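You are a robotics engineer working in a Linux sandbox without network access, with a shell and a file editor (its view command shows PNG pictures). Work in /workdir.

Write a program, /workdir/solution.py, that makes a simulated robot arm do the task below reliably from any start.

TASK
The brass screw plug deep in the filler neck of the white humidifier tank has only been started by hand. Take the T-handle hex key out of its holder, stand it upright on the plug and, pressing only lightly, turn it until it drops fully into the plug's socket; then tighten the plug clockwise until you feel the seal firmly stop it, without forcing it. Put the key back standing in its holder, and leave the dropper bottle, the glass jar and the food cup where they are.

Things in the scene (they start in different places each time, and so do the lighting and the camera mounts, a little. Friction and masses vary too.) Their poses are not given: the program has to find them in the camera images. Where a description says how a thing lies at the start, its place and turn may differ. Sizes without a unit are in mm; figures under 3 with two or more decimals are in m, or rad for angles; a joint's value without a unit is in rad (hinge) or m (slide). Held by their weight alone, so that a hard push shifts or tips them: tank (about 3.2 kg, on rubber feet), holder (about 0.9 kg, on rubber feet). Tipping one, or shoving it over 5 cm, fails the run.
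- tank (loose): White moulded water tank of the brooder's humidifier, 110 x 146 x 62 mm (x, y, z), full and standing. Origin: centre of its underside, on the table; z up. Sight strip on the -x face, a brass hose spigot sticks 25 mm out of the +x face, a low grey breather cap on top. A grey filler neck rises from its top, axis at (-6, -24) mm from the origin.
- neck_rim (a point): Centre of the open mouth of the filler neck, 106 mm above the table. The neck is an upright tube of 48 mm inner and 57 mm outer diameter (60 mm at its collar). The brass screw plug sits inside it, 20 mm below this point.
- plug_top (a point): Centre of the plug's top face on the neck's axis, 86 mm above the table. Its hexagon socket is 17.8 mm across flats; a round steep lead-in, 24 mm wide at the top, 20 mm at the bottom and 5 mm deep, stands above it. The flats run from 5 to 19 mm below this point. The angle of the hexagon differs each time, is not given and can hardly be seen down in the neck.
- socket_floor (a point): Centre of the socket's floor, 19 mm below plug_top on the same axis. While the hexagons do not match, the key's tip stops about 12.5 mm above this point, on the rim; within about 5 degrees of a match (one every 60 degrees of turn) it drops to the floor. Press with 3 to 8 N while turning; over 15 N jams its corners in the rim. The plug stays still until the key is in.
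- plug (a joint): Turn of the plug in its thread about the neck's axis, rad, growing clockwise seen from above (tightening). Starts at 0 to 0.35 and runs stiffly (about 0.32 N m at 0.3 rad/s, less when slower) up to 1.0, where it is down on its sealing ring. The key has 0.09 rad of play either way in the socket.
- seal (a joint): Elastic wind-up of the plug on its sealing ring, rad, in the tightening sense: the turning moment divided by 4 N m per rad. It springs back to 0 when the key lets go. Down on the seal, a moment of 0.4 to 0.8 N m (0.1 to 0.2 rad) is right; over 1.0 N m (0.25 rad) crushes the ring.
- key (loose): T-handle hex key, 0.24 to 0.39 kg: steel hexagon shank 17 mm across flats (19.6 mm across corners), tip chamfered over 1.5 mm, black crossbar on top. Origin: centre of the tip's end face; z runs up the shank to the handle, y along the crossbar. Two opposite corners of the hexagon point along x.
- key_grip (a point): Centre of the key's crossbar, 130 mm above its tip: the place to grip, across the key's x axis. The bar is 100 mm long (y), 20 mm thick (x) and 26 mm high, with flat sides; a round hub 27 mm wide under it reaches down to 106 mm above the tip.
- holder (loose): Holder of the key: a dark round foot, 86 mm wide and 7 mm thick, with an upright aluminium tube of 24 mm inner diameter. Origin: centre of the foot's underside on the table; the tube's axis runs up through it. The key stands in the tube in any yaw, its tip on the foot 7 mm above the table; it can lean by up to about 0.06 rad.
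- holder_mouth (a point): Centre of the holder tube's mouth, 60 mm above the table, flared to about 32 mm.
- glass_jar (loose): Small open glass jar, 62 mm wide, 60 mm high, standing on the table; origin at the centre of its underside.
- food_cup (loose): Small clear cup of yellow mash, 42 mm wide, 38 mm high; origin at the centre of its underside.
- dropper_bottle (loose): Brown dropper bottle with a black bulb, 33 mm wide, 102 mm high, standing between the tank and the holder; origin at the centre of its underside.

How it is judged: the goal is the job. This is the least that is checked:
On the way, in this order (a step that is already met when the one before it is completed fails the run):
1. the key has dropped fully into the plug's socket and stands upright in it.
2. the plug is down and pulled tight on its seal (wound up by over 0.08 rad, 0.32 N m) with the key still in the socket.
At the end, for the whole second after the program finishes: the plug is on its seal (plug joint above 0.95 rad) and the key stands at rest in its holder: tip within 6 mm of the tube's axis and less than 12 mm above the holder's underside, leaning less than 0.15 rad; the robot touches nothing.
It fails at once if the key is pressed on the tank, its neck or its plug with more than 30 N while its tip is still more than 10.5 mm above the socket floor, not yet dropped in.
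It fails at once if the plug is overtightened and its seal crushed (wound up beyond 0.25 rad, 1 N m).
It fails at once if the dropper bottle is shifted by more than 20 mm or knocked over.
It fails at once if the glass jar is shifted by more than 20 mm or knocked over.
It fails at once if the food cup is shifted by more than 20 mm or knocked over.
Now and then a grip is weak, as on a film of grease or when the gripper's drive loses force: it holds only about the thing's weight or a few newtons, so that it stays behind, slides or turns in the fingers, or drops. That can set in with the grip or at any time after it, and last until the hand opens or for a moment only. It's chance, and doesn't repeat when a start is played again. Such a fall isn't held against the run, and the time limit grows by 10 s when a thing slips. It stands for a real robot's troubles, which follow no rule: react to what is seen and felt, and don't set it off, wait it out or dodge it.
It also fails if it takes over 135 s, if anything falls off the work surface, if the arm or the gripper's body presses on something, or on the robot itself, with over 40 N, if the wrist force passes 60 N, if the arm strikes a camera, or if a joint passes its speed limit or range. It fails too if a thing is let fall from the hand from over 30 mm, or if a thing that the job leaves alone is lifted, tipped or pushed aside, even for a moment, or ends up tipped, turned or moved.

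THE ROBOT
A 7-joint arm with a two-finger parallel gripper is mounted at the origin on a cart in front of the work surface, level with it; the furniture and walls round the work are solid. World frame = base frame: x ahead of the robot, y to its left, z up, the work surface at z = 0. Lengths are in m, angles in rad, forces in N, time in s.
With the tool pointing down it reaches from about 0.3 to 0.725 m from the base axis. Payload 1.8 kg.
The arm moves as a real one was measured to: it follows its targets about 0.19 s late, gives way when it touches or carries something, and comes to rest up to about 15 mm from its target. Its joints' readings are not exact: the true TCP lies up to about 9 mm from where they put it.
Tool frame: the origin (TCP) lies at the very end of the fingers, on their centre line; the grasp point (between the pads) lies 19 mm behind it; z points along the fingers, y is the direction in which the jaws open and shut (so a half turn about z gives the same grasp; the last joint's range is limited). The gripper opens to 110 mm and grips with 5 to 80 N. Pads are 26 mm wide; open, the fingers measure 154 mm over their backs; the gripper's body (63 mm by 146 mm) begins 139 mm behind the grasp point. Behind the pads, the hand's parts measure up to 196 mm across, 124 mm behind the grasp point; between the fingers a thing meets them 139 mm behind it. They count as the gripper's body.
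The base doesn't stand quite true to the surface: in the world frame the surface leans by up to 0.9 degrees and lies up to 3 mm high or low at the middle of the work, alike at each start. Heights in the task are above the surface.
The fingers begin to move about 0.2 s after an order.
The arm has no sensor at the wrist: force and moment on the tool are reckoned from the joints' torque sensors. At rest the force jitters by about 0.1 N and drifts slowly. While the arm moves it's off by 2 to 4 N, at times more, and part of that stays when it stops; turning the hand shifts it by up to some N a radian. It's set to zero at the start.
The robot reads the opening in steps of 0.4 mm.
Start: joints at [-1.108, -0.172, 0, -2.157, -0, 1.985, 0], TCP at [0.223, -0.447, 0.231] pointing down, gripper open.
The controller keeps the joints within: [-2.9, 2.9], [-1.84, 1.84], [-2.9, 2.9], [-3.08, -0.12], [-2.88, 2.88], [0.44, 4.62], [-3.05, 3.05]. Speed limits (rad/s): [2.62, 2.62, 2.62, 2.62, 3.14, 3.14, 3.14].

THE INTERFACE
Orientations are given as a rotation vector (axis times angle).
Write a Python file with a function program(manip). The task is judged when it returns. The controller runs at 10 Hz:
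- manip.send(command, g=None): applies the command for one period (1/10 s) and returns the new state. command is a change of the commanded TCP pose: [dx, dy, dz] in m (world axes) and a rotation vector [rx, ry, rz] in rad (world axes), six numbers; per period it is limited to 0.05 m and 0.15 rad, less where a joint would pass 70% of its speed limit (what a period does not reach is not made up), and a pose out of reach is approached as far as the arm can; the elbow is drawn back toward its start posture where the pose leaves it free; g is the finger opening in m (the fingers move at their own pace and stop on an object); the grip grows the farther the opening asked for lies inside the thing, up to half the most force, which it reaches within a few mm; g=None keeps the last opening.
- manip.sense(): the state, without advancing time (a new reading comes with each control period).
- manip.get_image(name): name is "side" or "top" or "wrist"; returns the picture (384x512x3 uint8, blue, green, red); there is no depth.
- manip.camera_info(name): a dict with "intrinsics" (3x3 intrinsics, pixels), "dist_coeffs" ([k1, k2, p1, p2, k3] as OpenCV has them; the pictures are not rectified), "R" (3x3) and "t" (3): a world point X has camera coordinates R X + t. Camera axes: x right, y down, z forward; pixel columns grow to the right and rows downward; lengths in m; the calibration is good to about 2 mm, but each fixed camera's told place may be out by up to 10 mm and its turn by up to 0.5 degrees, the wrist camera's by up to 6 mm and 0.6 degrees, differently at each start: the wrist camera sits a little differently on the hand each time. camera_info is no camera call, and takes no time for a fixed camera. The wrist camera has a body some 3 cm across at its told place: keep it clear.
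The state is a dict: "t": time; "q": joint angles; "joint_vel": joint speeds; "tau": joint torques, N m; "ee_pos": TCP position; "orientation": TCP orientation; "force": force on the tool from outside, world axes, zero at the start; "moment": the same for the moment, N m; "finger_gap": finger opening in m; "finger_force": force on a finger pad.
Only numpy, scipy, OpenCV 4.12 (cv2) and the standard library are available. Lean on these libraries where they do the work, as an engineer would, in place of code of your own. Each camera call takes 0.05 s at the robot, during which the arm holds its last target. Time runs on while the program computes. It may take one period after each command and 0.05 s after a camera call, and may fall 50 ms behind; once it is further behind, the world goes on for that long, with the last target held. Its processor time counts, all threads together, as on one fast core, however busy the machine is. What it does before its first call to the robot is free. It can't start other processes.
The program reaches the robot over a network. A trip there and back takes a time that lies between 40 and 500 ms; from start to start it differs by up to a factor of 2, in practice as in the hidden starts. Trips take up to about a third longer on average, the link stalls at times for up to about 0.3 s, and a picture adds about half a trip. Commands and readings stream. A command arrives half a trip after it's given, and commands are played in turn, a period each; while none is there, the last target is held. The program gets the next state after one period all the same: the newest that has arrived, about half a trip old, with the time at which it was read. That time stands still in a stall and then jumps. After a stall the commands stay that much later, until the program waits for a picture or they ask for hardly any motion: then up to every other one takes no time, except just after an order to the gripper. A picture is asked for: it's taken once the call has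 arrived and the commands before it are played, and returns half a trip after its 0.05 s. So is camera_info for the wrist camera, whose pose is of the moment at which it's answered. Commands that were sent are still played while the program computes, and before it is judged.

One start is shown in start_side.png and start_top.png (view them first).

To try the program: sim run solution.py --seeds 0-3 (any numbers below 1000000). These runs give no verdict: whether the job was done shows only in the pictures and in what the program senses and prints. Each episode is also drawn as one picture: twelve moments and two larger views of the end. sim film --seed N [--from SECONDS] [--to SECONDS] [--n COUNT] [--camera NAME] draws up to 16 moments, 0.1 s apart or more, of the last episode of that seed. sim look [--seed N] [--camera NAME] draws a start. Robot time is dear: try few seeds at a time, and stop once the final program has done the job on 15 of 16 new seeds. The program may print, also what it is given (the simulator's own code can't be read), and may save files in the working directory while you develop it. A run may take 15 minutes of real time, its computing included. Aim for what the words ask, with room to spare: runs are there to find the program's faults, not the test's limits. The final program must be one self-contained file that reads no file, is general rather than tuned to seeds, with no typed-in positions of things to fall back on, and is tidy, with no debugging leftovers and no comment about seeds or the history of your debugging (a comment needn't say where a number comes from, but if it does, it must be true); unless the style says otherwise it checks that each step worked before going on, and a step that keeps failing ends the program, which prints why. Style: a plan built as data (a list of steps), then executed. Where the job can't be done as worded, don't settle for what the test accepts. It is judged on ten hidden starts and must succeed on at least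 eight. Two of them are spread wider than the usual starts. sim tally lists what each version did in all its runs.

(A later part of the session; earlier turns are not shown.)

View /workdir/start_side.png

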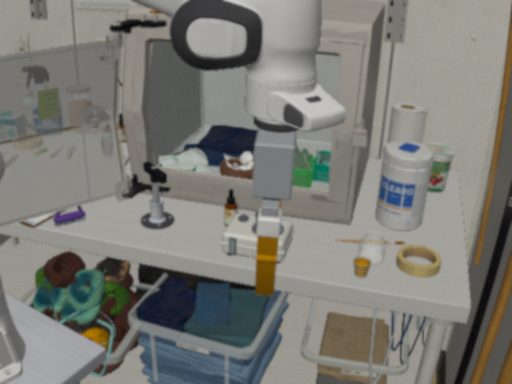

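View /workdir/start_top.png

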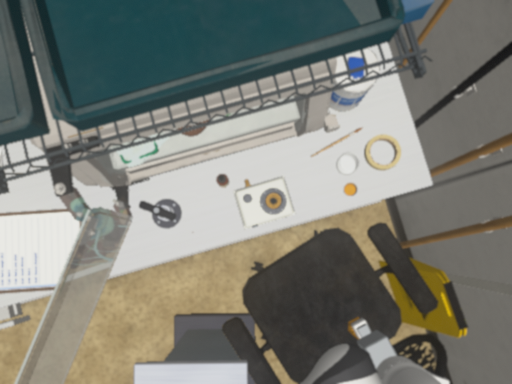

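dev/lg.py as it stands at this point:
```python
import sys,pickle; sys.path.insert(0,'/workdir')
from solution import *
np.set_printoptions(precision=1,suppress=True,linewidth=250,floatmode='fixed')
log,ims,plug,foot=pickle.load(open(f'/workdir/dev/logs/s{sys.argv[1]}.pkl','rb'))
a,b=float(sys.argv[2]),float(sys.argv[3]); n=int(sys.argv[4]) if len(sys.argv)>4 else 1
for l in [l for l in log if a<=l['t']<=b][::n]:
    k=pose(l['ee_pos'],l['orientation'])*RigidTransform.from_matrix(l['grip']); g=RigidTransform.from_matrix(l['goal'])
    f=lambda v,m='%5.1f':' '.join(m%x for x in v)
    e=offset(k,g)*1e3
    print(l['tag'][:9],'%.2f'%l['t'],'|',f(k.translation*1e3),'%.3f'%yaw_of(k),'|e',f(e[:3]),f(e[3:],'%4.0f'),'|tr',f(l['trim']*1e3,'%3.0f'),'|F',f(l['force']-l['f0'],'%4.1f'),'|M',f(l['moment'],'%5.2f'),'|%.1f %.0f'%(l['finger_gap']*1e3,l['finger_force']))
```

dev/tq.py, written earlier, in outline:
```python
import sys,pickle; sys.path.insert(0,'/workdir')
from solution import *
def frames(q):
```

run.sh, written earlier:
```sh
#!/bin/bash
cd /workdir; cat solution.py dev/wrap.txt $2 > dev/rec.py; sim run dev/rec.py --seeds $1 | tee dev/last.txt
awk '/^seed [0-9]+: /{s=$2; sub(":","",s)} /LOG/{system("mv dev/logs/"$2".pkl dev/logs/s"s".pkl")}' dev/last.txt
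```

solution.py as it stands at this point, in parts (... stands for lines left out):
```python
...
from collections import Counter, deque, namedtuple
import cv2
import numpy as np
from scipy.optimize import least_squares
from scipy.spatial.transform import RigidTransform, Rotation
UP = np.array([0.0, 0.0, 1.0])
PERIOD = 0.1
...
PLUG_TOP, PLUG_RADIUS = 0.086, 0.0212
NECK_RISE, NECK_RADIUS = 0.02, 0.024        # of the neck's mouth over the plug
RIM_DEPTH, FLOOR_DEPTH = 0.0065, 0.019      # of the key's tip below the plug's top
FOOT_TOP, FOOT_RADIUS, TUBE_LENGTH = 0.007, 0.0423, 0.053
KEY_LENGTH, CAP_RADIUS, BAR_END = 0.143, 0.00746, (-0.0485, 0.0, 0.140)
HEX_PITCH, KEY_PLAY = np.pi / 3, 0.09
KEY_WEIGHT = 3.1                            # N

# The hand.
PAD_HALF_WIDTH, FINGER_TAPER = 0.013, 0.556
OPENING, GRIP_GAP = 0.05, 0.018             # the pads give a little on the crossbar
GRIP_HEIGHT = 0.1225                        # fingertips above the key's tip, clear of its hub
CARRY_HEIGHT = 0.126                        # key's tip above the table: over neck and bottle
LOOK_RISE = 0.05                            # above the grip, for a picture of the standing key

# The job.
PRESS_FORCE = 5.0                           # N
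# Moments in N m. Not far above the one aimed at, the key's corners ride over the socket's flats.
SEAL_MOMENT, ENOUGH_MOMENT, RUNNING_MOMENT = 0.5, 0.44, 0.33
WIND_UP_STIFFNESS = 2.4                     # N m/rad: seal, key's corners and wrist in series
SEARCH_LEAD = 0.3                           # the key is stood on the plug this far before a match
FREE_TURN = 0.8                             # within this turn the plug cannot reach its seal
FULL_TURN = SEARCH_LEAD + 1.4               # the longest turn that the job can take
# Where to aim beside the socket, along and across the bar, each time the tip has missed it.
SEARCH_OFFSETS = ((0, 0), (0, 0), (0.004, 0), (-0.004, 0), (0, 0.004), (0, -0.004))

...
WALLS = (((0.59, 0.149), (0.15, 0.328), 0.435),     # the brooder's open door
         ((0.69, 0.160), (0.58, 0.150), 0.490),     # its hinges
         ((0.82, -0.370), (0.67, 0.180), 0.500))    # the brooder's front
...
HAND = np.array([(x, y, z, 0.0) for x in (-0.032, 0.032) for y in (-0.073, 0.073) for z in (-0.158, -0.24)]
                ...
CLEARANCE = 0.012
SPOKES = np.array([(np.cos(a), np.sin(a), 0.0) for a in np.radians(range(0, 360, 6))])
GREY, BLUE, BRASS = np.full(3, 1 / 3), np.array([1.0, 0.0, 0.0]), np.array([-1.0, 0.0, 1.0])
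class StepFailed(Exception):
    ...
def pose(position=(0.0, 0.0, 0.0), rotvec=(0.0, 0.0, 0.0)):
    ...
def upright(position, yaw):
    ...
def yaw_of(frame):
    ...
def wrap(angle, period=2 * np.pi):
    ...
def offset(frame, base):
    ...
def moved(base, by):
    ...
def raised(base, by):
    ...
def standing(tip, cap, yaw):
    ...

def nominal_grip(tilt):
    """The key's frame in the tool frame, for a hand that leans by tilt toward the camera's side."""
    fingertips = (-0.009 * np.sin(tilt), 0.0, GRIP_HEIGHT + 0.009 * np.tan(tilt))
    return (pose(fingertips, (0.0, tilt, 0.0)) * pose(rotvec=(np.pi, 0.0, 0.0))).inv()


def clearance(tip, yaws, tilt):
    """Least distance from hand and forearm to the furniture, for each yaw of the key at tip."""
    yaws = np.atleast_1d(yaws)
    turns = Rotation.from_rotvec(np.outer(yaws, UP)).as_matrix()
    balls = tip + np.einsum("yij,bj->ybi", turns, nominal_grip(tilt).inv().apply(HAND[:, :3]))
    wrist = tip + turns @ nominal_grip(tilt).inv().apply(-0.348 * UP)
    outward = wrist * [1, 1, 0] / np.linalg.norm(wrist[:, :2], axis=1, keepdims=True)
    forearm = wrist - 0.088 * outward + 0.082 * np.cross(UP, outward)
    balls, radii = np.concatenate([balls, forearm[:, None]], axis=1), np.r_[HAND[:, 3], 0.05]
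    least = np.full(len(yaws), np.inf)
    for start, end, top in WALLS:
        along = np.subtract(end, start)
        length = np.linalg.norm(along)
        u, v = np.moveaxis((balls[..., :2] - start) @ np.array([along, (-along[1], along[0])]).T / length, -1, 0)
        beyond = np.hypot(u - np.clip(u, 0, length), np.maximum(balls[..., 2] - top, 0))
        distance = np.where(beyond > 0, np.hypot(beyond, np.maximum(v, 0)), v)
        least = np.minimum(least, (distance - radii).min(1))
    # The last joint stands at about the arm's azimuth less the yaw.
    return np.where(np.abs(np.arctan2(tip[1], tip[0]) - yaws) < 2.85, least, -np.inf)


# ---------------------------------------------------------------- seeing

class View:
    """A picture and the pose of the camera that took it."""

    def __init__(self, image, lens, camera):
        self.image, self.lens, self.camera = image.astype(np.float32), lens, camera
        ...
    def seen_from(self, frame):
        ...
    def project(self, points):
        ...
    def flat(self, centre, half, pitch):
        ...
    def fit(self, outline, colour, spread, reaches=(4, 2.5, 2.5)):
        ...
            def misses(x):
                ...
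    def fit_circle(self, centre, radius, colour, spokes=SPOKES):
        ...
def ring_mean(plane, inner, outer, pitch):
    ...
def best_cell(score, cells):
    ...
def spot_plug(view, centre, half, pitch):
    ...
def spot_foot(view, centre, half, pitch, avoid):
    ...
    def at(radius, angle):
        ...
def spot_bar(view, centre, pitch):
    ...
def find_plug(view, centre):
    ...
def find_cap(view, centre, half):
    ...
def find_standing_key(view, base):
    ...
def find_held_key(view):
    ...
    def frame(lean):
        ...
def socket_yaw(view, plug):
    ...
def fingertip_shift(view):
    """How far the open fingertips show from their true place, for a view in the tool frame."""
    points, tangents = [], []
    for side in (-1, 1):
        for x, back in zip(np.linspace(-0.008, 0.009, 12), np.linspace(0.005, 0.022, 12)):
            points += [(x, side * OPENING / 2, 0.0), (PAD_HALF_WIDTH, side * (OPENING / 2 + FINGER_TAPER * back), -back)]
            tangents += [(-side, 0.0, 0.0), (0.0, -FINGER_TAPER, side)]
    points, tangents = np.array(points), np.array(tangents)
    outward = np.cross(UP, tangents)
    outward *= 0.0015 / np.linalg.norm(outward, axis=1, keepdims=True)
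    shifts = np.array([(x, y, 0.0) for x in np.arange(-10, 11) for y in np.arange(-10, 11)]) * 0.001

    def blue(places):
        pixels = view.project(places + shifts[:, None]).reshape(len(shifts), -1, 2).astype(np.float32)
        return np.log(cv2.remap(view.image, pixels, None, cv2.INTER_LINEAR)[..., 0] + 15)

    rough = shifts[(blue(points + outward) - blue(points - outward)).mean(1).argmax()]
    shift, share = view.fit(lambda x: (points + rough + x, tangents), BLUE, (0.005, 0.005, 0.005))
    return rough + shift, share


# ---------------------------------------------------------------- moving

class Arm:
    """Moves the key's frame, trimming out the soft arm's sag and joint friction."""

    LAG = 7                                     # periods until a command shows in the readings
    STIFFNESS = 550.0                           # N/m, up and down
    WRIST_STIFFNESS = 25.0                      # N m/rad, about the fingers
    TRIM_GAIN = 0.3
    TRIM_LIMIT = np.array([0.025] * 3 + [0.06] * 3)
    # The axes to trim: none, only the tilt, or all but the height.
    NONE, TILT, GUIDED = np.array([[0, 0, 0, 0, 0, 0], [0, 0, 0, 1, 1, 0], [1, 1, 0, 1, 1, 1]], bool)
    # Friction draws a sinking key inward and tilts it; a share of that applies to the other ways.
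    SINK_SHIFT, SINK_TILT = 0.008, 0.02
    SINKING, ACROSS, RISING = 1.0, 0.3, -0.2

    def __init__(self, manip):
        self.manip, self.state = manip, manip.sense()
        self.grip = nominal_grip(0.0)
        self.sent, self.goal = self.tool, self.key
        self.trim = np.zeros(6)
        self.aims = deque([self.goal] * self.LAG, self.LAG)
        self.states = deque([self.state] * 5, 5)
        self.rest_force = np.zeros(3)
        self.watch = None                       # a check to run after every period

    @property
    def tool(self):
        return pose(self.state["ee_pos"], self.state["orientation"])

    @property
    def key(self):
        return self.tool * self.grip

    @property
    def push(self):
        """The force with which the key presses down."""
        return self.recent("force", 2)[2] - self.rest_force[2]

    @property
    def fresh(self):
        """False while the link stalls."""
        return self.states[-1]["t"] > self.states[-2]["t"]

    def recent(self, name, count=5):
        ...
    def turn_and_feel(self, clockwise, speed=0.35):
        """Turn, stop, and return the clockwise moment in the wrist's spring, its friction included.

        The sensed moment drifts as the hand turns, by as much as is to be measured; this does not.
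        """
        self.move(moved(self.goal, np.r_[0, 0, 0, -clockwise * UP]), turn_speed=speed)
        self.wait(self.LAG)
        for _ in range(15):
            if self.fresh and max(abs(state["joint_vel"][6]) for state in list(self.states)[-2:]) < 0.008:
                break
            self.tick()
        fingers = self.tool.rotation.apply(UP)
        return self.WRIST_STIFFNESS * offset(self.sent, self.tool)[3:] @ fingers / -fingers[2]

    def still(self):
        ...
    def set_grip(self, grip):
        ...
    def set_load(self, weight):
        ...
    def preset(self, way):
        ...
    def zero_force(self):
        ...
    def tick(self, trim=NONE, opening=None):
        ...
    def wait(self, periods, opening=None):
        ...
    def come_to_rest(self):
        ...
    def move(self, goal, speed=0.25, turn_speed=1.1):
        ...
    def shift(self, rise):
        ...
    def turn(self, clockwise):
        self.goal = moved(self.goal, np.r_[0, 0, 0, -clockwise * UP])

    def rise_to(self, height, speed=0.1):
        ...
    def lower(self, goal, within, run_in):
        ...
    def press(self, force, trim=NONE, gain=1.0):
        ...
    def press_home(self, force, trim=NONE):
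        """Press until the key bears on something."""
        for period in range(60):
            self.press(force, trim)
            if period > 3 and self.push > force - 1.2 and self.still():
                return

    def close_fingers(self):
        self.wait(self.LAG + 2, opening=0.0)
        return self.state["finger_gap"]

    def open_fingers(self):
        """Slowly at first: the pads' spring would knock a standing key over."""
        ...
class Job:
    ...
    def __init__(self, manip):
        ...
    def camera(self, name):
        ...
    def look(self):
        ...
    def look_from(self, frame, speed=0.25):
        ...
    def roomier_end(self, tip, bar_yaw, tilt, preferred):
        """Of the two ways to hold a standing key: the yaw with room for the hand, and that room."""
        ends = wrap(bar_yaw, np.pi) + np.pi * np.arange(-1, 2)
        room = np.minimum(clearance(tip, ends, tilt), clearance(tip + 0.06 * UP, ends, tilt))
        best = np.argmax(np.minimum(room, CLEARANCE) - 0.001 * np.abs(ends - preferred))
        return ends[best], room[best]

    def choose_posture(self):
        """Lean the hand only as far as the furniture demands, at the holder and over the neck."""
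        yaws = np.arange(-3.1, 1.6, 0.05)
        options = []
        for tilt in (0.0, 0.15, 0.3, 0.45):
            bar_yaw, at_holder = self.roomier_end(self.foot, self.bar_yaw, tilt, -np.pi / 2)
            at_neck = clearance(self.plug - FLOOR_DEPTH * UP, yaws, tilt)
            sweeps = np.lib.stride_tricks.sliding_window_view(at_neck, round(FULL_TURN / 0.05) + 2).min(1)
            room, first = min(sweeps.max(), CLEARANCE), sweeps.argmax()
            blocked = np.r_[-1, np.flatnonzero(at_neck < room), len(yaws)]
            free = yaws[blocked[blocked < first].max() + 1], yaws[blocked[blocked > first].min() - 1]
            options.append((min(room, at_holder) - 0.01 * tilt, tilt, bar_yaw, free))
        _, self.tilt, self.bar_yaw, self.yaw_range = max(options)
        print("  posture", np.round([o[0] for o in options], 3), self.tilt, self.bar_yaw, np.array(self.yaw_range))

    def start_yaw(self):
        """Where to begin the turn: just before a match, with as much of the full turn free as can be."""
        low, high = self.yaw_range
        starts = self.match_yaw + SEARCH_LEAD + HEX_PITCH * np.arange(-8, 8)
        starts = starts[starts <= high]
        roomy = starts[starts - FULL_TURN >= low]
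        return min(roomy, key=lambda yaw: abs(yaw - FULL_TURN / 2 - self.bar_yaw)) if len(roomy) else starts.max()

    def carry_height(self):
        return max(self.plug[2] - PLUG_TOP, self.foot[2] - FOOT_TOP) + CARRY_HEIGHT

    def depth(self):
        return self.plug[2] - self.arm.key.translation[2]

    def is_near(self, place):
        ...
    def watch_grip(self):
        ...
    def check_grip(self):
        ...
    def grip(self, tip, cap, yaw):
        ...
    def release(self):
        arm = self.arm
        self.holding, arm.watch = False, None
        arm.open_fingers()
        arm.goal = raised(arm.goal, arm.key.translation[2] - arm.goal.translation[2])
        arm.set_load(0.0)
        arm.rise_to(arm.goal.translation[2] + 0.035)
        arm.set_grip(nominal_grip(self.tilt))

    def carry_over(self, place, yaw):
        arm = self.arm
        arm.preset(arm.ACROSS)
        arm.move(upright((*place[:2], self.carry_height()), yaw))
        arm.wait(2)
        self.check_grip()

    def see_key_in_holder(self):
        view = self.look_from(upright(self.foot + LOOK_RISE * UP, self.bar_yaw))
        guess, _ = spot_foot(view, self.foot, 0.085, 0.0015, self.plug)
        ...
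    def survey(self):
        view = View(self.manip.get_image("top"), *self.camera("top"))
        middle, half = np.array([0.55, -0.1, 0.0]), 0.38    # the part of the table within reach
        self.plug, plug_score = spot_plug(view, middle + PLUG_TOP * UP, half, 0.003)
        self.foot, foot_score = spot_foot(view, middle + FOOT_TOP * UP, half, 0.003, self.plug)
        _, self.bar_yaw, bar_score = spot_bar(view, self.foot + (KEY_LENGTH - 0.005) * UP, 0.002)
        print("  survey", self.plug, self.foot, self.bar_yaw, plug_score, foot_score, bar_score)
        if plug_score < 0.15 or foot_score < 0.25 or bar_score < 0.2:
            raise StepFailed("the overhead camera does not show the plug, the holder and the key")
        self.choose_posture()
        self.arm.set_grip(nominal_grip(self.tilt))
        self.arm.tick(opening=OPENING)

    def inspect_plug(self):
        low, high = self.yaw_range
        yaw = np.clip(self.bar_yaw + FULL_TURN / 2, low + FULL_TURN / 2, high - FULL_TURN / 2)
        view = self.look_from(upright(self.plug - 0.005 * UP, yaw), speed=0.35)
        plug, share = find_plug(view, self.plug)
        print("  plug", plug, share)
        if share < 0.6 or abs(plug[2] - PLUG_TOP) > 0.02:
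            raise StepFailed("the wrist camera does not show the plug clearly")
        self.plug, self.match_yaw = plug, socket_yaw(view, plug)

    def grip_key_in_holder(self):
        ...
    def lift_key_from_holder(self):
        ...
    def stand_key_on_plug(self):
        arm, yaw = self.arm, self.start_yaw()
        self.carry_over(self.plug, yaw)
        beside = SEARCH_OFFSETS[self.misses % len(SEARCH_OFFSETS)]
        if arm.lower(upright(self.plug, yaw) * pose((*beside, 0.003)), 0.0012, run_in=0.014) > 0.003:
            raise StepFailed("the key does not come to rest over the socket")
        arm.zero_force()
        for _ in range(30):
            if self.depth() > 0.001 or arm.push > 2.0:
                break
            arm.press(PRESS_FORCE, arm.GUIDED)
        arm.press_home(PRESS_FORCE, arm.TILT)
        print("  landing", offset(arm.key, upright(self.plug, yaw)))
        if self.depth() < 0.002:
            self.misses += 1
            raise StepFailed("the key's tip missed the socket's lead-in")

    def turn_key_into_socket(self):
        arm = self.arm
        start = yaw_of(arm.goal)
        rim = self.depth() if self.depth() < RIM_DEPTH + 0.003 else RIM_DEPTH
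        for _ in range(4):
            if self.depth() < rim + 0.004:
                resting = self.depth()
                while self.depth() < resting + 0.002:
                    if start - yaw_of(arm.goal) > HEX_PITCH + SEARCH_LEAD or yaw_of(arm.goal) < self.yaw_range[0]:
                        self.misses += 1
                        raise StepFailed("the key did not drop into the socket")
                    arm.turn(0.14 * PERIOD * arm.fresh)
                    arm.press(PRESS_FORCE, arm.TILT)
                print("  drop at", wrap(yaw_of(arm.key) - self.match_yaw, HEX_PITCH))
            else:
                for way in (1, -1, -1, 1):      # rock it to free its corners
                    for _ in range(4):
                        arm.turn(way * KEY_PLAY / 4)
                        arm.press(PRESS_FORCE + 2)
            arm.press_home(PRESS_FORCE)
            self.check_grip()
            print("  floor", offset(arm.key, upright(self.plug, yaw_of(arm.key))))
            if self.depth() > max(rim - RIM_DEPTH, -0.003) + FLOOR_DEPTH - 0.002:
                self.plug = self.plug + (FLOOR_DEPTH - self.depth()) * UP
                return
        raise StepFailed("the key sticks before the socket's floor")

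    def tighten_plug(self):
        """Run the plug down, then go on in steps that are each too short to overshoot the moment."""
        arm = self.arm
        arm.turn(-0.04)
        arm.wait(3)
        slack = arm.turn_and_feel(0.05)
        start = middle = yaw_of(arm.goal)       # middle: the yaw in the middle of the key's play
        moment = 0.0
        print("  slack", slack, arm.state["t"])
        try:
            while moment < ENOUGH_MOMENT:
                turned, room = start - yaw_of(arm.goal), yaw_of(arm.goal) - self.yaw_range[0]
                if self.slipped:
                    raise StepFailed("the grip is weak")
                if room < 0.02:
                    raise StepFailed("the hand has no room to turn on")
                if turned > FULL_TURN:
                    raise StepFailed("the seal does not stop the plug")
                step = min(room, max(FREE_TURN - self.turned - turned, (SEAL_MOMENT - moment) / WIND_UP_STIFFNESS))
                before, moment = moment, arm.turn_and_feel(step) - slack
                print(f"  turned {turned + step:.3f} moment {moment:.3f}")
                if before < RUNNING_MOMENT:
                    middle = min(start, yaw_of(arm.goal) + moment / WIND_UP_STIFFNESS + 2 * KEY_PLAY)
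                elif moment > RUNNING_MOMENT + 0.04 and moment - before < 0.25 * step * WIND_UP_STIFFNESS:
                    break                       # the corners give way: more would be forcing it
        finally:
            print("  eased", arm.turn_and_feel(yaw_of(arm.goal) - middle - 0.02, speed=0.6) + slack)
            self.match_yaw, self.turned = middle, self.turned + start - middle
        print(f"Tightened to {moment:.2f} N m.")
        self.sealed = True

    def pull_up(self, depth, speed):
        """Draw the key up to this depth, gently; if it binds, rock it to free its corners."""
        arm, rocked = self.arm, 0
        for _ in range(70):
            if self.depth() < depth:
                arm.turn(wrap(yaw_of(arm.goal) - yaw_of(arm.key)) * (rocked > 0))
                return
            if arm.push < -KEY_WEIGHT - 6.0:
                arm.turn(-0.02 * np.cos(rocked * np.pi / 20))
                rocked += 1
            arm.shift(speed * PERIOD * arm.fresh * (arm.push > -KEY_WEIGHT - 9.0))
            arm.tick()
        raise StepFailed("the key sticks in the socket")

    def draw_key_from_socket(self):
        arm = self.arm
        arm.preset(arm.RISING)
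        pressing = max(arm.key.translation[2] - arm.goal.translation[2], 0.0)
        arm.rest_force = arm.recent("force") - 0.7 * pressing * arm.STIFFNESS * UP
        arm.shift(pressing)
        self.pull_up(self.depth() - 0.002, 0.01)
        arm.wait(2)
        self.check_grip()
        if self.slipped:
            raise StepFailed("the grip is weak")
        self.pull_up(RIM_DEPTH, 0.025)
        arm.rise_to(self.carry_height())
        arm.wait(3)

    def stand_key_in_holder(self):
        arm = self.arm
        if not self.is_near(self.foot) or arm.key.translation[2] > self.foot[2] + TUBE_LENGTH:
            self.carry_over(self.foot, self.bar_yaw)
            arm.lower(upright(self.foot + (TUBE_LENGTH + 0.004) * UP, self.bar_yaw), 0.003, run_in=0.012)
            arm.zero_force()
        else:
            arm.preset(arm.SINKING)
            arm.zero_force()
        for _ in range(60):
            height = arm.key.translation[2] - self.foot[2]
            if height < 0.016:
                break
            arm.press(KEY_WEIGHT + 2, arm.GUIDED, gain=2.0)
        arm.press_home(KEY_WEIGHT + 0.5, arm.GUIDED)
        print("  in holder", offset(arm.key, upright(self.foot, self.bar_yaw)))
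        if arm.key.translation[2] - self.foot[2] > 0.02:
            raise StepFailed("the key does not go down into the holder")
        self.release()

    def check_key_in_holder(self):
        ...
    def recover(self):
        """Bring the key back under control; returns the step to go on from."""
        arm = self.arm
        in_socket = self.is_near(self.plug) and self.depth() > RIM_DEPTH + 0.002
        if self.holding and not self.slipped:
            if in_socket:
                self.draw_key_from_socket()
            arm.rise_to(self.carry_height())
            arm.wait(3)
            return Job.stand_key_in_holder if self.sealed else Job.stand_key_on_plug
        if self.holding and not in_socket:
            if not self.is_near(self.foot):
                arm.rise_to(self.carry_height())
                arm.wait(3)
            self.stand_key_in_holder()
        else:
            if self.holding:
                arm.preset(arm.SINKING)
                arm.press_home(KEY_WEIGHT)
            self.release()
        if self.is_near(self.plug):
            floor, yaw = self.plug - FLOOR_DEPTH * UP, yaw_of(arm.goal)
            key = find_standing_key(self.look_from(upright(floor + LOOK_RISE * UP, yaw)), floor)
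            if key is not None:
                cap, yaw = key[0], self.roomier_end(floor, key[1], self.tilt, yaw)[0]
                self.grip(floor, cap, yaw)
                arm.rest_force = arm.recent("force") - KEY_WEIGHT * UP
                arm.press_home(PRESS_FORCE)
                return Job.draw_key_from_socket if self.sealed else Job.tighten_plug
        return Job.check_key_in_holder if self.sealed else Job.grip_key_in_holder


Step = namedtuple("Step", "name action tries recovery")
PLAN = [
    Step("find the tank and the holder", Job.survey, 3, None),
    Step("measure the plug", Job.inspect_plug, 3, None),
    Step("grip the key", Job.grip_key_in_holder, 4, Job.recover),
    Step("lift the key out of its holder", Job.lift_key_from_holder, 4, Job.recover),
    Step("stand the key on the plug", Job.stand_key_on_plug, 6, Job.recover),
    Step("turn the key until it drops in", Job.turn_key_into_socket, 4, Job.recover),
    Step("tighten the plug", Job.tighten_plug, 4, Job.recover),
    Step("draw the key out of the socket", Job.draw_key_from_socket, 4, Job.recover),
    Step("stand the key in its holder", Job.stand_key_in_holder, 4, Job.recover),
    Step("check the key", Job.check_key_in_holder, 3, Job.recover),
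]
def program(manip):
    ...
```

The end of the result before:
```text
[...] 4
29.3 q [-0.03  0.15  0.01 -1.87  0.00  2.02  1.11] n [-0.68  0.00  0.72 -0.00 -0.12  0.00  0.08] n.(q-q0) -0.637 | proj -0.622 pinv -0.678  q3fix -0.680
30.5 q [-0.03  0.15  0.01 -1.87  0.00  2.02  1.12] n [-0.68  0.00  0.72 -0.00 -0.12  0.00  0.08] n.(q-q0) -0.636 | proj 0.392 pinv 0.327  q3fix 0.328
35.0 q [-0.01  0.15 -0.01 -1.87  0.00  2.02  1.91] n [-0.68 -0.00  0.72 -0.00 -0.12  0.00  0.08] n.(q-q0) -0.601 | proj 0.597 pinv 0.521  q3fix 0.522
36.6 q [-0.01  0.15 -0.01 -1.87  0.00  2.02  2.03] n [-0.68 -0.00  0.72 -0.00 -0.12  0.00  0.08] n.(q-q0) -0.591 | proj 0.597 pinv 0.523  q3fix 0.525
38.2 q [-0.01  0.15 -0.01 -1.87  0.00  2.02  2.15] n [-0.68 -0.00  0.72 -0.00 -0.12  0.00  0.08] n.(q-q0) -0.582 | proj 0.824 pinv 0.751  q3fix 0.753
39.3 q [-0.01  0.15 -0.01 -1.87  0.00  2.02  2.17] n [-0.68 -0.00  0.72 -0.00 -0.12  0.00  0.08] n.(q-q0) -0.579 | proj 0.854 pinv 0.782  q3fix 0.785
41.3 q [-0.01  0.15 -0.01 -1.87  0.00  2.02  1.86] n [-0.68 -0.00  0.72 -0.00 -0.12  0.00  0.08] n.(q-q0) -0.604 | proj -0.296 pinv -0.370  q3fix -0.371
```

```bash
cd /workdir && python3 dev/lg.py 15 46 59 3; python3 - <<'E'
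import sys; sys.path.insert(0,'/workdir'); sys.path.insert(0,'/workdir/dev')
import pickle
from solution import *
from tq import frames
log=pickle.load(open('/workdir/dev/logs/s15.pkl','rb'))[0]
for l in log[::300]: print(np.round((frames(l['q'])[-1].inv()*pose(l['ee_pos'],l['orientation'])).as_matrix()[:3],4).tolist())
E
cat dev/topdet.py | head -40
```

```text
stand the 46.05 | 552.0  71.7  91.0 -1.123 |e  -0.5  -1.2  -1.2   -3   -0    1 |tr  10   9   6  24 -28   4 |F  0.6 -0.5  0.2 |M -0.56 -0.47 -0.03 |17.7 40
stand the 46.35 | 552.1  72.1  90.8 -1.123 |e  -0.4  -0.8   0.5   -2   -0    1 |tr  11   9   6  25 -28   4 |F  0.2  0.2 -0.0 |M -0.55 -0.41  0.00 |17.7 40
stand the 46.66 | 552.2  72.4  90.8 -1.124 |e  -0.4  -0.5   3.3   -1   -0    0 |tr  11   9   6  25 -28   4 |F  0.0  0.3 -0.1 |M -0.56 -0.43  0.00 |17.7 40
stand the 46.95 | 552.2  72.7  88.6 -1.124 |e  -0.3  -0.2   4.0   -1   -1    0 |tr  11   9   6  26 -28   4 |F -0.4  0.3 -0.1 |M -0.59 -0.49 -0.03 |17.7 40
stand the 47.26 | 552.3  72.8  85.4 -1.124 |e  -0.2  -0.1   3.6   -0   -0    0 |tr  11   9   6  26 -28   4 |F -0.9  0.6 -0.5 |M -0.62 -0.48 -0.00 |17.7 40
stand the 47.56 | 552.3  72.2  82.8 -1.124 |e  -0.2  -0.7   4.0   -1    0   -0 |tr  11   9   6  26 -28   4 |F -1.2  0.2  0.4 |M -0.71 -0.46 -0.03 |17.7 40
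stand the 47.86 | 552.6  72.1  82.4 -1.124 |e   0.0  -0.8   5.9   -1   -0    0 |tr  11   9   6  26 -28   4 |F -1.5  0.1  2.5 |M -0.67 -0.23  0.00 |17.7 40
stand the 48.16 | 552.5  71.9  81.7 -1.124 |e   0.0  -1.0   6.5   -0   -1   -0 |tr  11   9   6  26 -27   4 |F -1.0  0.2  1.1 |M -1.03 -0.37  0.07 |17.7 40
stand the 48.46 | 552.8  71.6  80.9 -1.125 |e   0.3  -1.3   6.4    0   -1   -1 |tr  11   9   6  26 -27   4 |F -1.8 -0.1  5.2 |M -0.70  0.20  0.11 |17.7 40
turn the  48.76 | 552.7  71.6  80.9 -1.125 |e   0.2  -1.3   6.3    0   -1   41 |tr  11   9   6  26 -26   4 |F -1.7 -0.2  5.1 |M -0.70  0.18  0.09 |17.7 40
turn the  49.06 | 552.8  71.6  80.8 -1.126 |e   0.2  -1.2   6.2    2   -1   82 |tr  11   9   6  25 -26   4 |F -2.1 -0.0  5.0 |M -0.70  0.23  0.07 |17.7 40
turn the  49.35 | 553.0  71.6  80.8 -1.154 |e   0.4  -1.2   6.0    4    1   96 |tr  11   9   6  24 -26   4 |F -1.5 -0.4  5.8 |M -0.66  0.54  0.16 |17.7 40
turn the  49.65 | 553.3  71.7  80.7 -1.194 |e   0.8  -1.1   5.5    4    4   98 |tr  11   9   6  22 -27   4 |F -2.1 -1.2  7.2 |M -0.67  0.61  0.09 |17.7 40
turn the  49.95 | 553.5  71.7  80.8 -1.236 |e   0.9  -1.2   4.4    3    6   98 |tr  11   9   6  22 -30   4 |F -2.7 -1.0  7.0 |M -0.65  0.58  0.02 |17.7 40
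turn the  50.26 | 553.4  71.8  80.8 -1.279 |e   0.9  -1.0   3.3    2    4   96 |tr  11   9   6  21 -31   4 |F -2.7 -1.5  7.3 |M -0.68  0.46 -0.07 |17.7 40
turn the  50.55 | 553.5  71.8  80.9 -1.320 |e   1.0  -1.1   2.2    1    3   98 |tr  11   9   6  21 -32   4 |F -2.0 -1.1  6.4 |M -0.68  0.49 -0.00 |17.7 40
turn the  50.86 | 553.5  71.8  80.9 -1.363 |e   1.0  -1.1   1.6    1    2   97 |tr  11   9   6  21 -32   4 |F -2.4 -1.6  5.0 |M -0.57  0.48 -0.09 |17.7 40
turn the  51.16 | 553.5  71.7  80.9 -1.405 |e   1.0  -1.2   1.5   -0    2   96 |tr  11   9   6  21 -33   4 |F -1.9 -2.1  4.5 |M -0.55  0.46 -0.14 |17.7 40
turn the  51.46 | 553.5  71.7  80.9 -1.447 |e   1.0  -1.1   1.6    0    2   97 |tr  11   9   6  21 -34   4 |F -1.8 -2.2  4.7 |M -0.59  0.46 -0.09 |17.7 40
turn the  51.75 | 553.5  71.9  80.9 -1.488 |e   0.9  -1.0   2.0    0    1   98 |tr  11   9   6  21 -34   4 |F -2.1 -1.7  4.5 |M -0.61  0.49 -0.08 |17.7 40
turn the  52.06 | 553.4  71.9  80.9 -1.532 |e   0.9  -0.9   2.1    1    1   96 |tr  11   9   6  21 -34   4 |F -1.4 -1.1  5.1 |M -0.70  0.57  0.08 |17.7 40
turn the  52.33 | 553.3  72.0  81.0 -1.570 |e   0.8  -0.8   2.1    1    1  100 |tr  11   9   6  21 -35   4 |F -1.8 -0.9  4.9 |M -0.68  0.59  0.05 |17.7 40
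turn the  52.66 | 553.4  72.1  81.0 -1.616 |e   0.9  -0.8   2.1    1    0   96 |tr  11   9   6  20 -35   4 |F -2.0 -0.9  5.2 |M -0.68  0.59  0.03 |17.7 40
turn the  52.95 | 553.4  72.2  81.1 -1.657 |e   0.9  -0.7   2.0    1    0   97 |tr  11   9   6  20 -35   4 |F -0.9 -0.3  5.5 |M -0.82  0.67  0.22 |17.7 40
turn the  53.25 | 553.6  72.4  81.2 -1.699 |e   1.1  -0.5   2.0    2   -0   97 |tr  11   9   6  19 -35   4 |F -2.0 -0.3  5.6 |M -0.87  0.52  0.05 |17.7 40
turn the  53.55 | 553.8  72.6  81.2 -1.742 |e   1.3  -0.3   1.7    2   -0   96 |tr  11   9   6  19 -34   4 |F -2.0 -0.9  5.2 |M -0.74  0.55 -0.01 |17.7 40
turn the  53.86 | 554.0  73.0  81.3 -1.786 |e   1.4   0.1   1.7    3   -0   94 |tr  11   9   6  18 -34   4 |F -1.4 -1.2  5.0 |M -0.74  0.57  0.03 |17.7 40
turn the  54.16 | 554.2  73.5  81.4 -1.828 |e   1.7   0.6   1.8    5   -0   93 |tr  11   9   6  16 -34   4 |F -1.3 -2.0  4.9 |M -0.72  0.55 -0.01 |17.7 40
turn the  54.45 | 554.5  74.1  81.4 -1.870 |e   2.0   1.3   1.9    6   -1   94 |tr  11   9   6  14 -34   4 |F -1.9 -2.7  5.6 |M -0.85  0.45 -0.11 |17.7 40
turn the  54.76 | 554.8  74.9  81.5 -1.915 |e   2.3   2.1   1.6    8   -1   91 |tr  11   9   6  12 -34   4 |F -1.4 -2.2  5.9 |M -0.99  0.47 -0.05 |17.7 40
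turn the  55.06 | 555.1  75.9  81.5 -1.958 |e   2.6   3.0   1.3   10   -1   90 |tr  11   9   6   9 -34   4 |F -1.2 -2.8  4.9 |M -0.97  0.48 -0.02 |17.7 40
turn the  55.36 | 555.5  77.0  81.6 -2.002 |e   3.0   4.1   1.3   12   -1   88 |tr  11   9   6   5 -33   4 |F -0.5 -3.1  4.8 |M -1.10  0.49  0.06 |17.7 40
turn the  55.64 | 555.7  77.0  81.7 -2.042 |e   3.2   4.2   1.5   10   -1   89 |tr  11   9   6   1 -33   4 |F -0.3 -3.2  4.0 |M -0.94  0.51  0.09 |17.7 40
turn the  55.96 | 556.0  77.0  81.7 -2.087 |e   3.4   4.1   2.2    7   -1   87 |tr  11   9   6  -1 -33   4 |F -0.5 -2.9  3.6 |M -0.84  0.46  0.04 |17.7 40
turn the  56.26 | 556.2  76.9  81.8 -2.130 |e   3.7   4.0   2.9    4   -1   86 |tr  11   9   6  -2 -33   4 |F  0.1 -3.1  5.2 |M -1.00  0.51  0.10 |17.7 40
turn the  56.54 | 556.4  76.9  81.8 -2.170 |e   3.9   4.0   2.8    2   -1   88 |tr  11   9   6  -2 -33   4 |F -0.2 -2.4  5.3 |M -1.02  0.53  0.10 |17.7 40
turn the  56.86 | 556.6  76.9  81.8 -2.214 |e   4.1   4.0   2.5    1   -2   86 |tr  11   9   6  -3 -32   4 |F -0.9 -3.0  6.0 |M -1.06  0.47  0.01 |17.7 40
turn the  57.13 | 556.8  76.8  81.8 -2.253 |e   4.2   3.9   2.1    1   -1   89 |tr  11   9   6  -3 -32   4 |F -0.8 -2.3  5.1 |M -1.00  0.45  0.01 |17.7 40
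turn the  57.45 | 556.8  76.7  81.9 -2.297 |e   4.3   3.8   2.0    0   -0   87 |tr  11   9   6  -3 -32   4 |F -0.3 -1.8  5.4 |M -1.11  0.49  0.06 |17.7 40
turn the  57.76 | 556.9  76.6  81.9 -2.340 |e   4.4   3.7   1.8   -0    0   86 |tr  11   9   6  -3 -32   4 |F -0.4 -2.9  5.4 |M -1.05  0.49  0.07 |17.7 40
turn the  58.06 | 556.9  76.4  81.7 -2.383 |e   4.4   3.5   1.4   -1    1   85 |tr  11   9   6  -3 -32   4 |F  0.1 -3.1  5.2 |M -1.02  0.51  0.11 |17.7 40
recover 58.36 | 556.8  76.1  81.5 -2.424 |e   4.3   3.2  -4.4   -1    1   57 |tr  -2  -0   6  -1   4   0 |F  0.4 -3.9  0.7 |M -0.89  0.18  0.08 |17.7 40
recover 58.65 | 555.3  75.5  76.1 -2.461 |e   2.8   2.6 -32.0   -1    3   21 |tr  -2  -0   6  -1   4   0 |F  1.2 -3.2 -0.3 |M -0.63 -0.23  0.07 |17.7 40
recover 58.95 | 554.2  74.0  80.0 -2.469 |e   1.6   1.1 -46.2   -0    7   13 |tr  -2  -0   6  -1   4   0 |F  1.5 -2.2 -1.8 |M -0.42 -0.28  0.08 |17.7 40
[[1.0, 0.0, -0.0, -0.0], [-0.0, 1.0, -0.0, -0.0], [0.0, 0.0, 1.0, 0.3483]]
[[1.0, 0.0, -0.0, -0.0], [-0.0, 1.0, 0.0, 0.0], [0.0, -0.0, 1.0, 0.3483]]
[[1.0, 0.0, -0.0, -0.0], [-0.0, 1.0, -0.0, -0.0], [0.0, 0.0, 1.0, 0.3483]]
[[1.0, 0.0, -0.0, -0.0], [-0.0, 1.0, -0.0, 0.0], [0.0, 0.0, 1.0, 0.3483]]
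[[1.0, 0.0, -0.0, -0.0], [-0.0, 1.0, -0.0, -0.0], [0.0, 0.0, 1.0, 0.3483]]
import sys; sys.path.insert(0,'/workdir/dev')
from u import *
s,o=pickle.load(open(glob.glob('/workdir/dev/p0_*')[0],'rb')); ci0,im0=o['top']
def register(im):
    sift=cv2.SIFT_create(); m=np.zeros(im0.shape[:2],np.uint8); m[120:,:]=255; m[:,450:]=0
    k0,d0=sift.detectAndCompute(cv2.resize(im0,None,fx=2,fy=2),cv2.resize(m,None,fx=2,fy=2)); k1,d1=sift.detectAndCompute(cv2.resize(im,None,fx=2,fy=2),None)
    ms=[a for a,b in cv2.BFMatcher().knnMatch(d0,d1,k=2) if a.distance<.75*b.distance]
    A,_=cv2.estimateAffinePartial2D(np.float32([k1[a.trainIdx].pt for a in ms])/2,np.float32([k0[a.queryIdx].pt for a in ms])/2,ransacReprojThreshold=2)
    return cv2.warpAffine(im,A,(512,384))
def plan_view(ci,im,c,half,z,res):
    g=np.arange(-half,half+res/2,res); X,Y=np.meshgrid(c[0]+g,c[1]+g)
    uv=proj(ci,np.c_[X.ravel(),Y.ravel(),np.full(X.size,z)]).reshape(X.shape+(2,)).astype(np.float32)
    return cv2.remap(im,uv,None,cv2.INTER_LINEAR,borderMode=cv2.BORDER_REPLICATE).astype(np.float32),X,Y
def ringmean(a,r0,r1,res):
    n=int(r1/res)+1; g=np.arange(-n,n+1)*res; r=np.hypot(*np.meshgrid(g,g)); k=((r>=r0)&(r<=r1)).astype(np.float32)
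    return cv2.filter2D(a,-1,k/k.sum())
def detect(ci,im):
    res=.003
    v,X,Y=plan_view(ci,im,(.55,-.12),.36,.086,res)
    L=np.log(v+8); yel=L[...,2]-L[...,0]; gr=L.mean(2)
    sc=np.minimum(ringmean(yel,.012,.02,res)-ringmean(yel,.027,.036,res), ringmean(L[...,2],.013,.02,res)-ringmean(L[...,2],0,.007,res))
    sc=np.minimum(sc,ringmean(gr,.04,.047,res)-ringmean(gr,.025,.034,res))
    i=sc.argmax(); neck=np.array([X.flat[i],Y.flat[i]]); s1=sc.flat[i]; s2=sc[np.hypot(X-neck[0],Y-neck[1])>.04].max()
    v,X,Y=plan_view(ci,im,(.55,-.12),.36,.007,res)
    gr=np.log(v.mean(2)+8)
    D=[]
    for a in np.arange(16)*np.pi/8:
        f=lambda r: cv2.warpAffine(gr,np.float32([[1,0,-r*np.cos(a)/res],[0,1,-r*np.sin(a)/res]]),gr.shape[::-1],borderMode=cv2.BORDER_REPLICATE)
        D.append(f(.049)-f(.038))
    sc=np.sort(np.clip(D,-.5,.6),0)[2:12].mean(0); sc[np.hypot(X-neck[0],Y-neck[1])<.07]=-1
    i=sc.argmax(); h=np.array([X.flat[i],Y.flat[i]]); h1=sc.flat[i]; h2=sc[np.hypot(X-h[0],Y-h[1])>.04].max()
    v,X,Y=plan_view(ci,im,h,.08,.145,.002); gr=np.log(v.mean(2)+8)
    best=(-9,)
    g=np.arange(-30,31)*.002; U,V=np.meshgrid(g,g)
    for a in np.radians(np.arange(0,180,3)):
        al=np.abs(U*np.cos(a)+V*np.sin(a)); ac=np.abs(-U*np.sin(a)+V*np.cos(a))
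        bar=(al<.049)&(ac<.009)&(al>.01); out=(al<.057)&(ac<.018)&((al>.052)|(ac>.012))&(al>.015)
        r=cv2.matchTemplate(gr,(out/out.sum()-bar/bar.sum()).astype(np.float32),cv2.TM_CCORR)
        if r.max()>best[0]: j,i=np.unravel_index(r.argmax(),r.shape); best=(r.max(),a,X[j+30,i+30],Y[j+30,i+30])
    return neck,s1,s2,h,h1,h2,best
```

```bash
cd /workdir && python3 - <<'E'
s=open('solution.py').read()
def rep(a,b,n=1):
    global s
    assert s.count(a)==n,(a,s.count(a))
    s=s.replace(a,b)
def between(a,b,new):
    global s
    i=s.index(a); j=s.index(b,i); s=s[:i]+new+s[j:]

rep('''# The hand.
''','''# The arm's links (length, twist in quarter turns, offset), and the hand.
LINKS = ((0, 0, 0.333), (0, -1, 0), (0, 1, 0.316), (0.0825, 1, 0), (-0.0825, -1, 0.384), (0, 1, 0), (0.088, 1, 0))
''')
rep('''SEAL_MOMENT, ENOUGH_MOMENT, RUNNING_MOMENT = 0.5, 0.44, 0.33
''','''SEAL_MOMENT, ENOUGH_MOMENT, TOUCH_MOMENT = 0.5, 0.44, 0.33
THREAD_MOMENTS = np.array([0.26, 0.18])     # most and least that the thread alone holds at rest
''')
between('def clearance(','# ---------------------------------------------------------------- seeing','''def jacobian(angles, point):
    frame, columns = pose(), []
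    for (length, twist, rise), angle in zip(LINKS, angles):
        frame = frame * pose((length, 0.0, 0.0), (twist * np.pi / 2, 0.0, 0.0)) * upright(rise * UP, angle)
        axis = frame.rotation.apply(UP)
        columns.append(np.r_[np.cross(axis, point - frame.translation), axis])
    return np.transpose(columns)


def lean_from_door(tip):
    """The lean, within the socket's play, that gives crossbar and hand more room beside the door."""
    start, end, _ = WALLS[0]
    along = np.r_[np.subtract(end, start), 0.0] / np.linalg.norm(np.subtract(end, start))
    distance = np.cross(along, tip - (*start, 0.0))[2]
    return -along * np.interp(distance, (0.05, 0.08, 0.10), (0.05, 0.03, 0.0))


def clearance(base, yaws, tilt):
    """Least distance from hand and forearm to the furniture, for each yaw of a key stood on base."""
    tip = base.translation
    turns = (base.rotation * Rotation.from_rotvec(np.outer(yaws, UP))).as_matrix()
    balls = tip + np.einsum("yij,bj->ybi", turns, nominal_grip(tilt).inv().apply(HAND[:, :3]))
    wrist = tip + turns @ nominal_grip(tilt).inv().apply(-0.348 * UP)
    outward = wrist * [1, 1, 0] / np.linalg.norm(wrist[:, :2], axis=1, keepdims=True)
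    forearm = wrist - 0.088 * outward + 0.082 * np.cross(UP, outward)
    balls, radii = np.concatenate([balls, forearm[:, None]], axis=1), np.r_[HAND[:, 3], 0.05]
    least = np.full(len(yaws), np.inf)
    for start, end, top in WALLS:
        along = np.subtract(end, start)
        length = np.linalg.norm(along)
        u, v = np.moveaxis((balls[..., :2] - start) @ np.array([along, (-along[1], along[0])]).T / length, -1, 0)
        beyond = np.hypot(u - np.clip(u, 0, length), np.maximum(balls[..., 2] - top, 0))
        distance = np.where(beyond > 0, np.hypot(beyond, np.maximum(v, 0)), v)
        least = np.minimum(least, (distance - radii).min(1))
    # The last joint stands at about the arm's azimuth less the yaw.
    return np.where(np.abs(np.arctan2(tip[1], tip[0]) - yaws) < 2.85, least, -np.inf)


''')
rep('''    WRIST_STIFFNESS = 25.0                      # N m/rad, about the fingers
''','''    TOOL_SPRING, JOINT_SPRING = 15.0, 10.0      # N m/rad on the last joint: of the tool's lag, of its own
''')
rep('''        self.move(moved(self.goal, np.r_[0, 0, 0, -clockwise * UP]), turn_speed=speed)
''','''        self.move(self.goal * pose(rotvec=-clockwise * UP), turn_speed=speed)
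''')
rep('''        fingers = self.tool.rotation.apply(UP)
        return self.WRIST_STIFFNESS * offset(self.sent, self.tool)[3:] @ fingers / -fingers[2]
''','''        lag, fingers = offset(self.sent, self.tool), self.tool.rotation.apply(UP)
        joint_lags = np.linalg.pinv(jacobian(self.state["q"], self.state["ee_pos"])) @ lag
        return (self.TOOL_SPRING * lag[3:] @ fingers + self.JOINT_SPRING * joint_lags[6]) / -fingers[2]
''')
rep('''        self.goal = moved(self.goal, np.r_[0, 0, 0, -clockwise * UP])
''','''        self.goal = self.goal * pose(rotvec=-clockwise * UP)
''')
rep('''    def close_fingers(self):''','''    def bear(self, preload, trim=NONE):
        """One period of pressing by the arm's spring alone: the force readings drift in a turn."""
        self.shift(self.preload - preload)
        self.tick(trim)

    def bear_home(self, preload):
        for period in range(60):
            self.bear(preload)
            if period > self.LAG and self.still():
                return

    def close_fingers(self):''')
rep('''    @property
    def fresh(self):''','''    @property
    def preload(self):
        """How far the goal lies below the key."""
        return self.key.translation[2] - self.goal.translation[2]

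    @property
    def fresh(self):''')
rep('''        room = np.minimum(clearance(tip, ends, tilt), clearance(tip + 0.06 * UP, ends, tilt))
''','''        room = np.minimum(clearance(pose(tip), ends, tilt), clearance(pose(tip + 0.06 * UP), ends, tilt))
''')
between('    def choose_posture(self):','    def carry_height','''    def on_plug(self, yaw, depth=0.0):
        return pose(self.plug - depth * UP, lean_from_door(self.plug)) * pose(rotvec=yaw * UP)

    def choose_posture(self, starts):
        """Tilt the hand only as far as the furniture demands, for a full turn from one of these yaws."""
        yaws = np.arange(-3.1, 1.6, 0.025)
        sweeps = [np.abs(yaws - start + FULL_TURN / 2) < FULL_TURN / 2 + 0.025
                  for start in starts if yaws[0] + FULL_TURN < start < yaws[-1]]
        options = []
        for tilt in (0.0, 0.15, 0.3, 0.45):
            bar_yaw, at_holder = self.roomier_end(self.foot, self.bar_yaw, tilt, -np.pi / 2)
            at_neck = clearance(self.on_plug(0.0, FLOOR_DEPTH), yaws, tilt)
            sweep = max(sweeps, key=lambda sweep: at_neck[sweep].min())
            room, first = min(at_neck[sweep].min(), CLEARANCE), sweep.argmax()
            blocked = np.r_[-1, np.flatnonzero(at_neck < room), len(yaws)]
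            free = yaws[blocked[blocked < first].max() + 1], yaws[blocked[blocked > first].min() - 1]
            options.append((min(room, at_holder) - 0.02 * tilt, tilt, bar_yaw, free))
        _, self.tilt, self.bar_yaw, self.yaw_range = max(options)
        print("  posture", np.round([o[0] for o in options], 3), self.tilt, self.bar_yaw, np.array(self.yaw_range), lean_from_door(self.plug))
        self.arm.set_grip(nominal_grip(self.tilt))

    def starts(self):
        """The yaws just before a match."""
        return self.match_yaw + SEARCH_LEAD + HEX_PITCH * np.arange(-8, 8)

    def start_yaw(self):
        """Where to begin the turn, with as much of the full turn free as can be."""
        low, high = self.yaw_range
        starts = self.starts()[self.starts() <= high]
        roomy = starts[starts - FULL_TURN >= low]
        return min(roomy, key=lambda yaw: abs(yaw - FULL_TURN / 2 - self.bar_yaw)) if len(roomy) else starts.max()

''')
rep('''        arm.goal = raised(arm.goal, arm.key.translation[2] - arm.goal.translation[2])
''','''        arm.shift(arm.preload)
''')
rep('''    def carry_over(self, place, yaw):
        arm = self.arm
        arm.preset(arm.ACROSS)
        arm.move(upright((*place[:2], self.carry_height()), yaw))
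''','''    def carry_over(self, frame):
        arm = self.arm
        arm.preset(arm.ACROSS)
        arm.move(raised(frame, self.carry_height() - frame.translation[2]))
''')
rep('''        self.choose_posture()
        self.arm.set_grip(nominal_grip(self.tilt))
''','''        self.choose_posture(np.arange(-1.4, 1.6, 0.1))
''')
rep('''        self.plug, self.match_yaw = plug, socket_yaw(view, plug)
''','''        self.plug, self.match_yaw = plug, socket_yaw(view, plug)
        self.choose_posture(self.starts())
''')
rep('''        arm, yaw = self.arm, self.start_yaw()
        self.carry_over(self.plug, yaw)
''','''        arm, socket = self.arm, self.on_plug(self.start_yaw())
        self.carry_over(socket)
''')
rep('arm.lower(upright(self.plug, yaw) * pose((*beside, 0.003))','arm.lower(socket * pose((*beside, 0.003))')
rep('''offset(arm.key, upright(self.plug, yaw)))
        if self.depth() < 0.002''','''offset(arm.key, socket), arm.preload)
        if self.depth() < 0.002''')
between('    def turn_key_into_socket(self):','    def pull_up(','''    def turn_key_into_socket(self):
        """Turn over the expected match, back over it, then on over the next, until the key sinks."""
        arm = self.arm
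        start, preload = yaw_of(arm.goal), np.clip(arm.preload, 0.005, 0.008)
        ends = deque(max(start - SEARCH_LEAD - beyond, self.yaw_range[0]) for beyond in (0.25, -0.2, HEX_PITCH + 0.25))
        rim = self.depth() if self.depth() < RIM_DEPTH + 0.003 else RIM_DEPTH
        for _ in range(4):
            resting = self.depth()
            if resting < rim + 0.004:
                while self.depth() < resting + 0.002:
                    if not ends:
                        self.misses += 1
                        raise StepFailed("the key did not drop into the socket")
                    left = yaw_of(arm.goal) - ends[0]
                    if abs(left) < 0.014:
                        ends.popleft()
                    arm.turn(np.sign(left) * 0.14 * PERIOD * arm.fresh)
                    arm.bear(preload + 0.002 * (len(ends) < 3), arm.TILT)
                print("  drop at", wrap(yaw_of(arm.key) - self.match_yaw, HEX_PITCH), len(ends))
            else:
                for way in np.repeat((1, -1, -1, 1), 4):        # rock it to free its corners
                    arm.turn(way * KEY_PLAY / 4)
                    arm.bear(preload + 0.003)
            arm.bear_home(preload)
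            self.check_grip()
            print("  floor", offset(arm.key, self.on_plug(yaw_of(arm.key))))
            if self.depth() > max(rim - RIM_DEPTH, -0.003) + FLOOR_DEPTH - 0.002:
                self.plug = self.plug + (FLOOR_DEPTH - self.depth()) * UP
                return
        raise StepFailed("the key sticks before the socket's floor")

    def tighten_plug(self):
        """Run the plug down, then go on in steps that are each too short to overshoot the moment."""
        arm = self.arm
        arm.turn(-0.04)
        arm.wait(3)
        slack = arm.turn_and_feel(0.05)         # the wrist's own friction
        start = middle = yaw_of(arm.goal)       # middle: the yaw in the middle of the key's play
        moment = 0.0
        print("  slack", slack, arm.state["t"])
        try:
            while moment < ENOUGH_MOMENT:
                turned, room = start - yaw_of(arm.goal), yaw_of(arm.goal) - self.yaw_range[0]
                if self.slipped:
                    raise StepFailed("the grip is weak")
                if room < 0.02:
                    raise StepFailed("the hand has no room to turn on")
                if turned > FULL_TURN:
                    raise StepFailed("the seal does not stop the plug")
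                step = min(room, max(FREE_TURN - self.turned - turned, (SEAL_MOMENT - moment) / WIND_UP_STIFFNESS))
                reading = arm.turn_and_feel(step)
                if step > 0.35:                 # the plug runs in its thread, whose moment is known
                    slack = np.clip(slack, *(reading - THREAD_MOMENTS))
                before, moment = moment, reading - slack
                print(f"  turned {turned + step:.3f} moment {moment:.3f} slack {slack:.3f}")
                if before < TOUCH_MOMENT:
                    middle = min(start, yaw_of(arm.goal) + moment / WIND_UP_STIFFNESS + 2 * KEY_PLAY)
                elif max(before, moment) > TOUCH_MOMENT + 0.04 and moment - before < 0.25 * step * WIND_UP_STIFFNESS:
                    moment = max(before, moment)
                    break                       # the corners give way: more would be forcing it
        finally:
            print("  eased", arm.turn_and_feel(yaw_of(arm.goal) - middle - 0.02, speed=0.6) + slack)
            self.match_yaw, self.turned = middle, self.turned + start - middle
        print(f"Tightened to {moment:.2f} N m.")
        self.sealed = True

''')
rep('''        pressing = max(arm.key.translation[2] - arm.goal.translation[2], 0.0)
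''','''        pressing = max(arm.preload, 0.0)
''')
rep('self.carry_over(self.foot, self.bar_yaw)','self.carry_over(upright(self.foot, self.bar_yaw))')
rep('''                self.grip(floor, cap, yaw)
                arm.rest_force = arm.recent("force") - KEY_WEIGHT * UP
                arm.press_home(PRESS_FORCE)
''','''                self.grip(floor, cap, yaw)
                arm.move(self.on_plug(yaw, FLOOR_DEPTH))
                arm.bear_home(0.006)
''')
rep('''                arm.preset(arm.SINKING)
                arm.press_home(KEY_WEIGHT)
''','''                arm.preset(arm.SINKING)
                arm.bear_home(0.004)
''')
open('solution.py','w').write(s)
E
python3 - <<'E'
import sys; sys.path.insert(0,'/workdir')
from solution import *
p=np.array([.5525,.0729,.086]); print(lean_from_door(p), pose(p,lean_from_door(p)).rotation.apply(UP))
E
dev/run.sh 15
```

```text
[ 0.02136767 -0.00869276 -0.        ] [-0.00869198 -0.02136577  0.99973394]
seed 15: ran (63.45 s, 0.45 s of it while the program computed)
  peaks (forces smoothed over 0.04 s; joint_speed as a share of its limit): {'wrist_N': 4.42, 'joint_speed': 0.34}
  printed:
      0.0 s  find the tank and the holder
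      survey [0.547 0.08  0.086] [ 0.61  -0.301  0.007] 1.5707963267948966 0.4184413 0.5763716 0.5580662
      posture [0.01  0.009 0.006 0.003] 0.0 -1.5707963267948966 [-2.7   -0.975] [ 0.0276 -0.0112 -0.    ]
      0.9 s  measure the plug
      fingers [ 0.0001 -0.0057 -0.0047] 0.9791666666666666
      plug [0.5539 0.0733 0.086 ] 1.0
      posture [0.009 0.009 0.006 0.003] 0.0 -1.5707963267948966 [-2.7 -0.8] [ 0.0226 -0.0092 -0.    ]
      5.3 s  grip the key
      fingers [-0.0001 -0.0001  0.0005] 1.0
      foot [ 0.6111 -0.3176  0.0074] 0.7666666666666667
      key [ -0.5   1.  143. ] 1.5271630954950384 0.90282285 1.0
      lowered [-0.9 -1.8  0.4 -4.2  1.9  0.2] 23
      gap 0.01773 39.917145137587795
     14.4 s  lift the key out of its holder
      held [-0.7 -0.1 -0.6] -0.0 1.0
     17.4 s  stand the key on the plug
      held [-0.5 -0.1 -0.6] -0.001 1.0
      lowered [ 0.7 -0.9 -0.8 -2.8  3.  -0.6] 16
      landing [-0.0014 -0.0009 -0.0049 -0.0001 -0.002  -0.0003] 0.005857705938094815
     25.9 s  turn the key until it drops in
      drop at 0.020919911369588595 3
      held [-0.3 -0.1 -0.4] -0.0 1.0
      floor [-0.0021  0.001  -0.017   0.004  -0.     -0.0002]
     30.2 s  tighten the plug
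      slack 0.3143965667759003 31.6833
      turned 0.800 moment 0.194 slack 0.314
      turned 0.928 moment 0.321 slack 0.314
      turned 1.002 moment 0.423 slack 0.314
      turned 1.035 moment 0.448 slack 0.314
      eased -0.02719352961257765
    Tightened to 0.45 N m.
     42.4 s  draw the key out of the socket
      held [-0.2 -0.1 -0.3] -0.003 0.8181818181818182
     46.2 s  stand the key in its holder
      held [ 0.  -0.1  0.3] -0.007 1.0
      lowered [ 0.4  0.1  1.4  0.9  1.2 -2.6] 12
      in holder [ 0.0002 -0.0003 -0.0007 -0.0004 -0.0008  0.0007]
     59.9 s  check the key
      fingers [ 0.      0.     -0.0001] 1.0
      foot [ 0.6107 -0.3181  0.0072] 0.7833333333333333
      key [  0.5  -0.8 142.8] 1.5271630954950384 0.93114674 1.0
    The plug is tight and the key is back in its holder.
    LOG 176918
seed 15 drawn, picture: /workdir/pics/film_18_15.png
1 run
```

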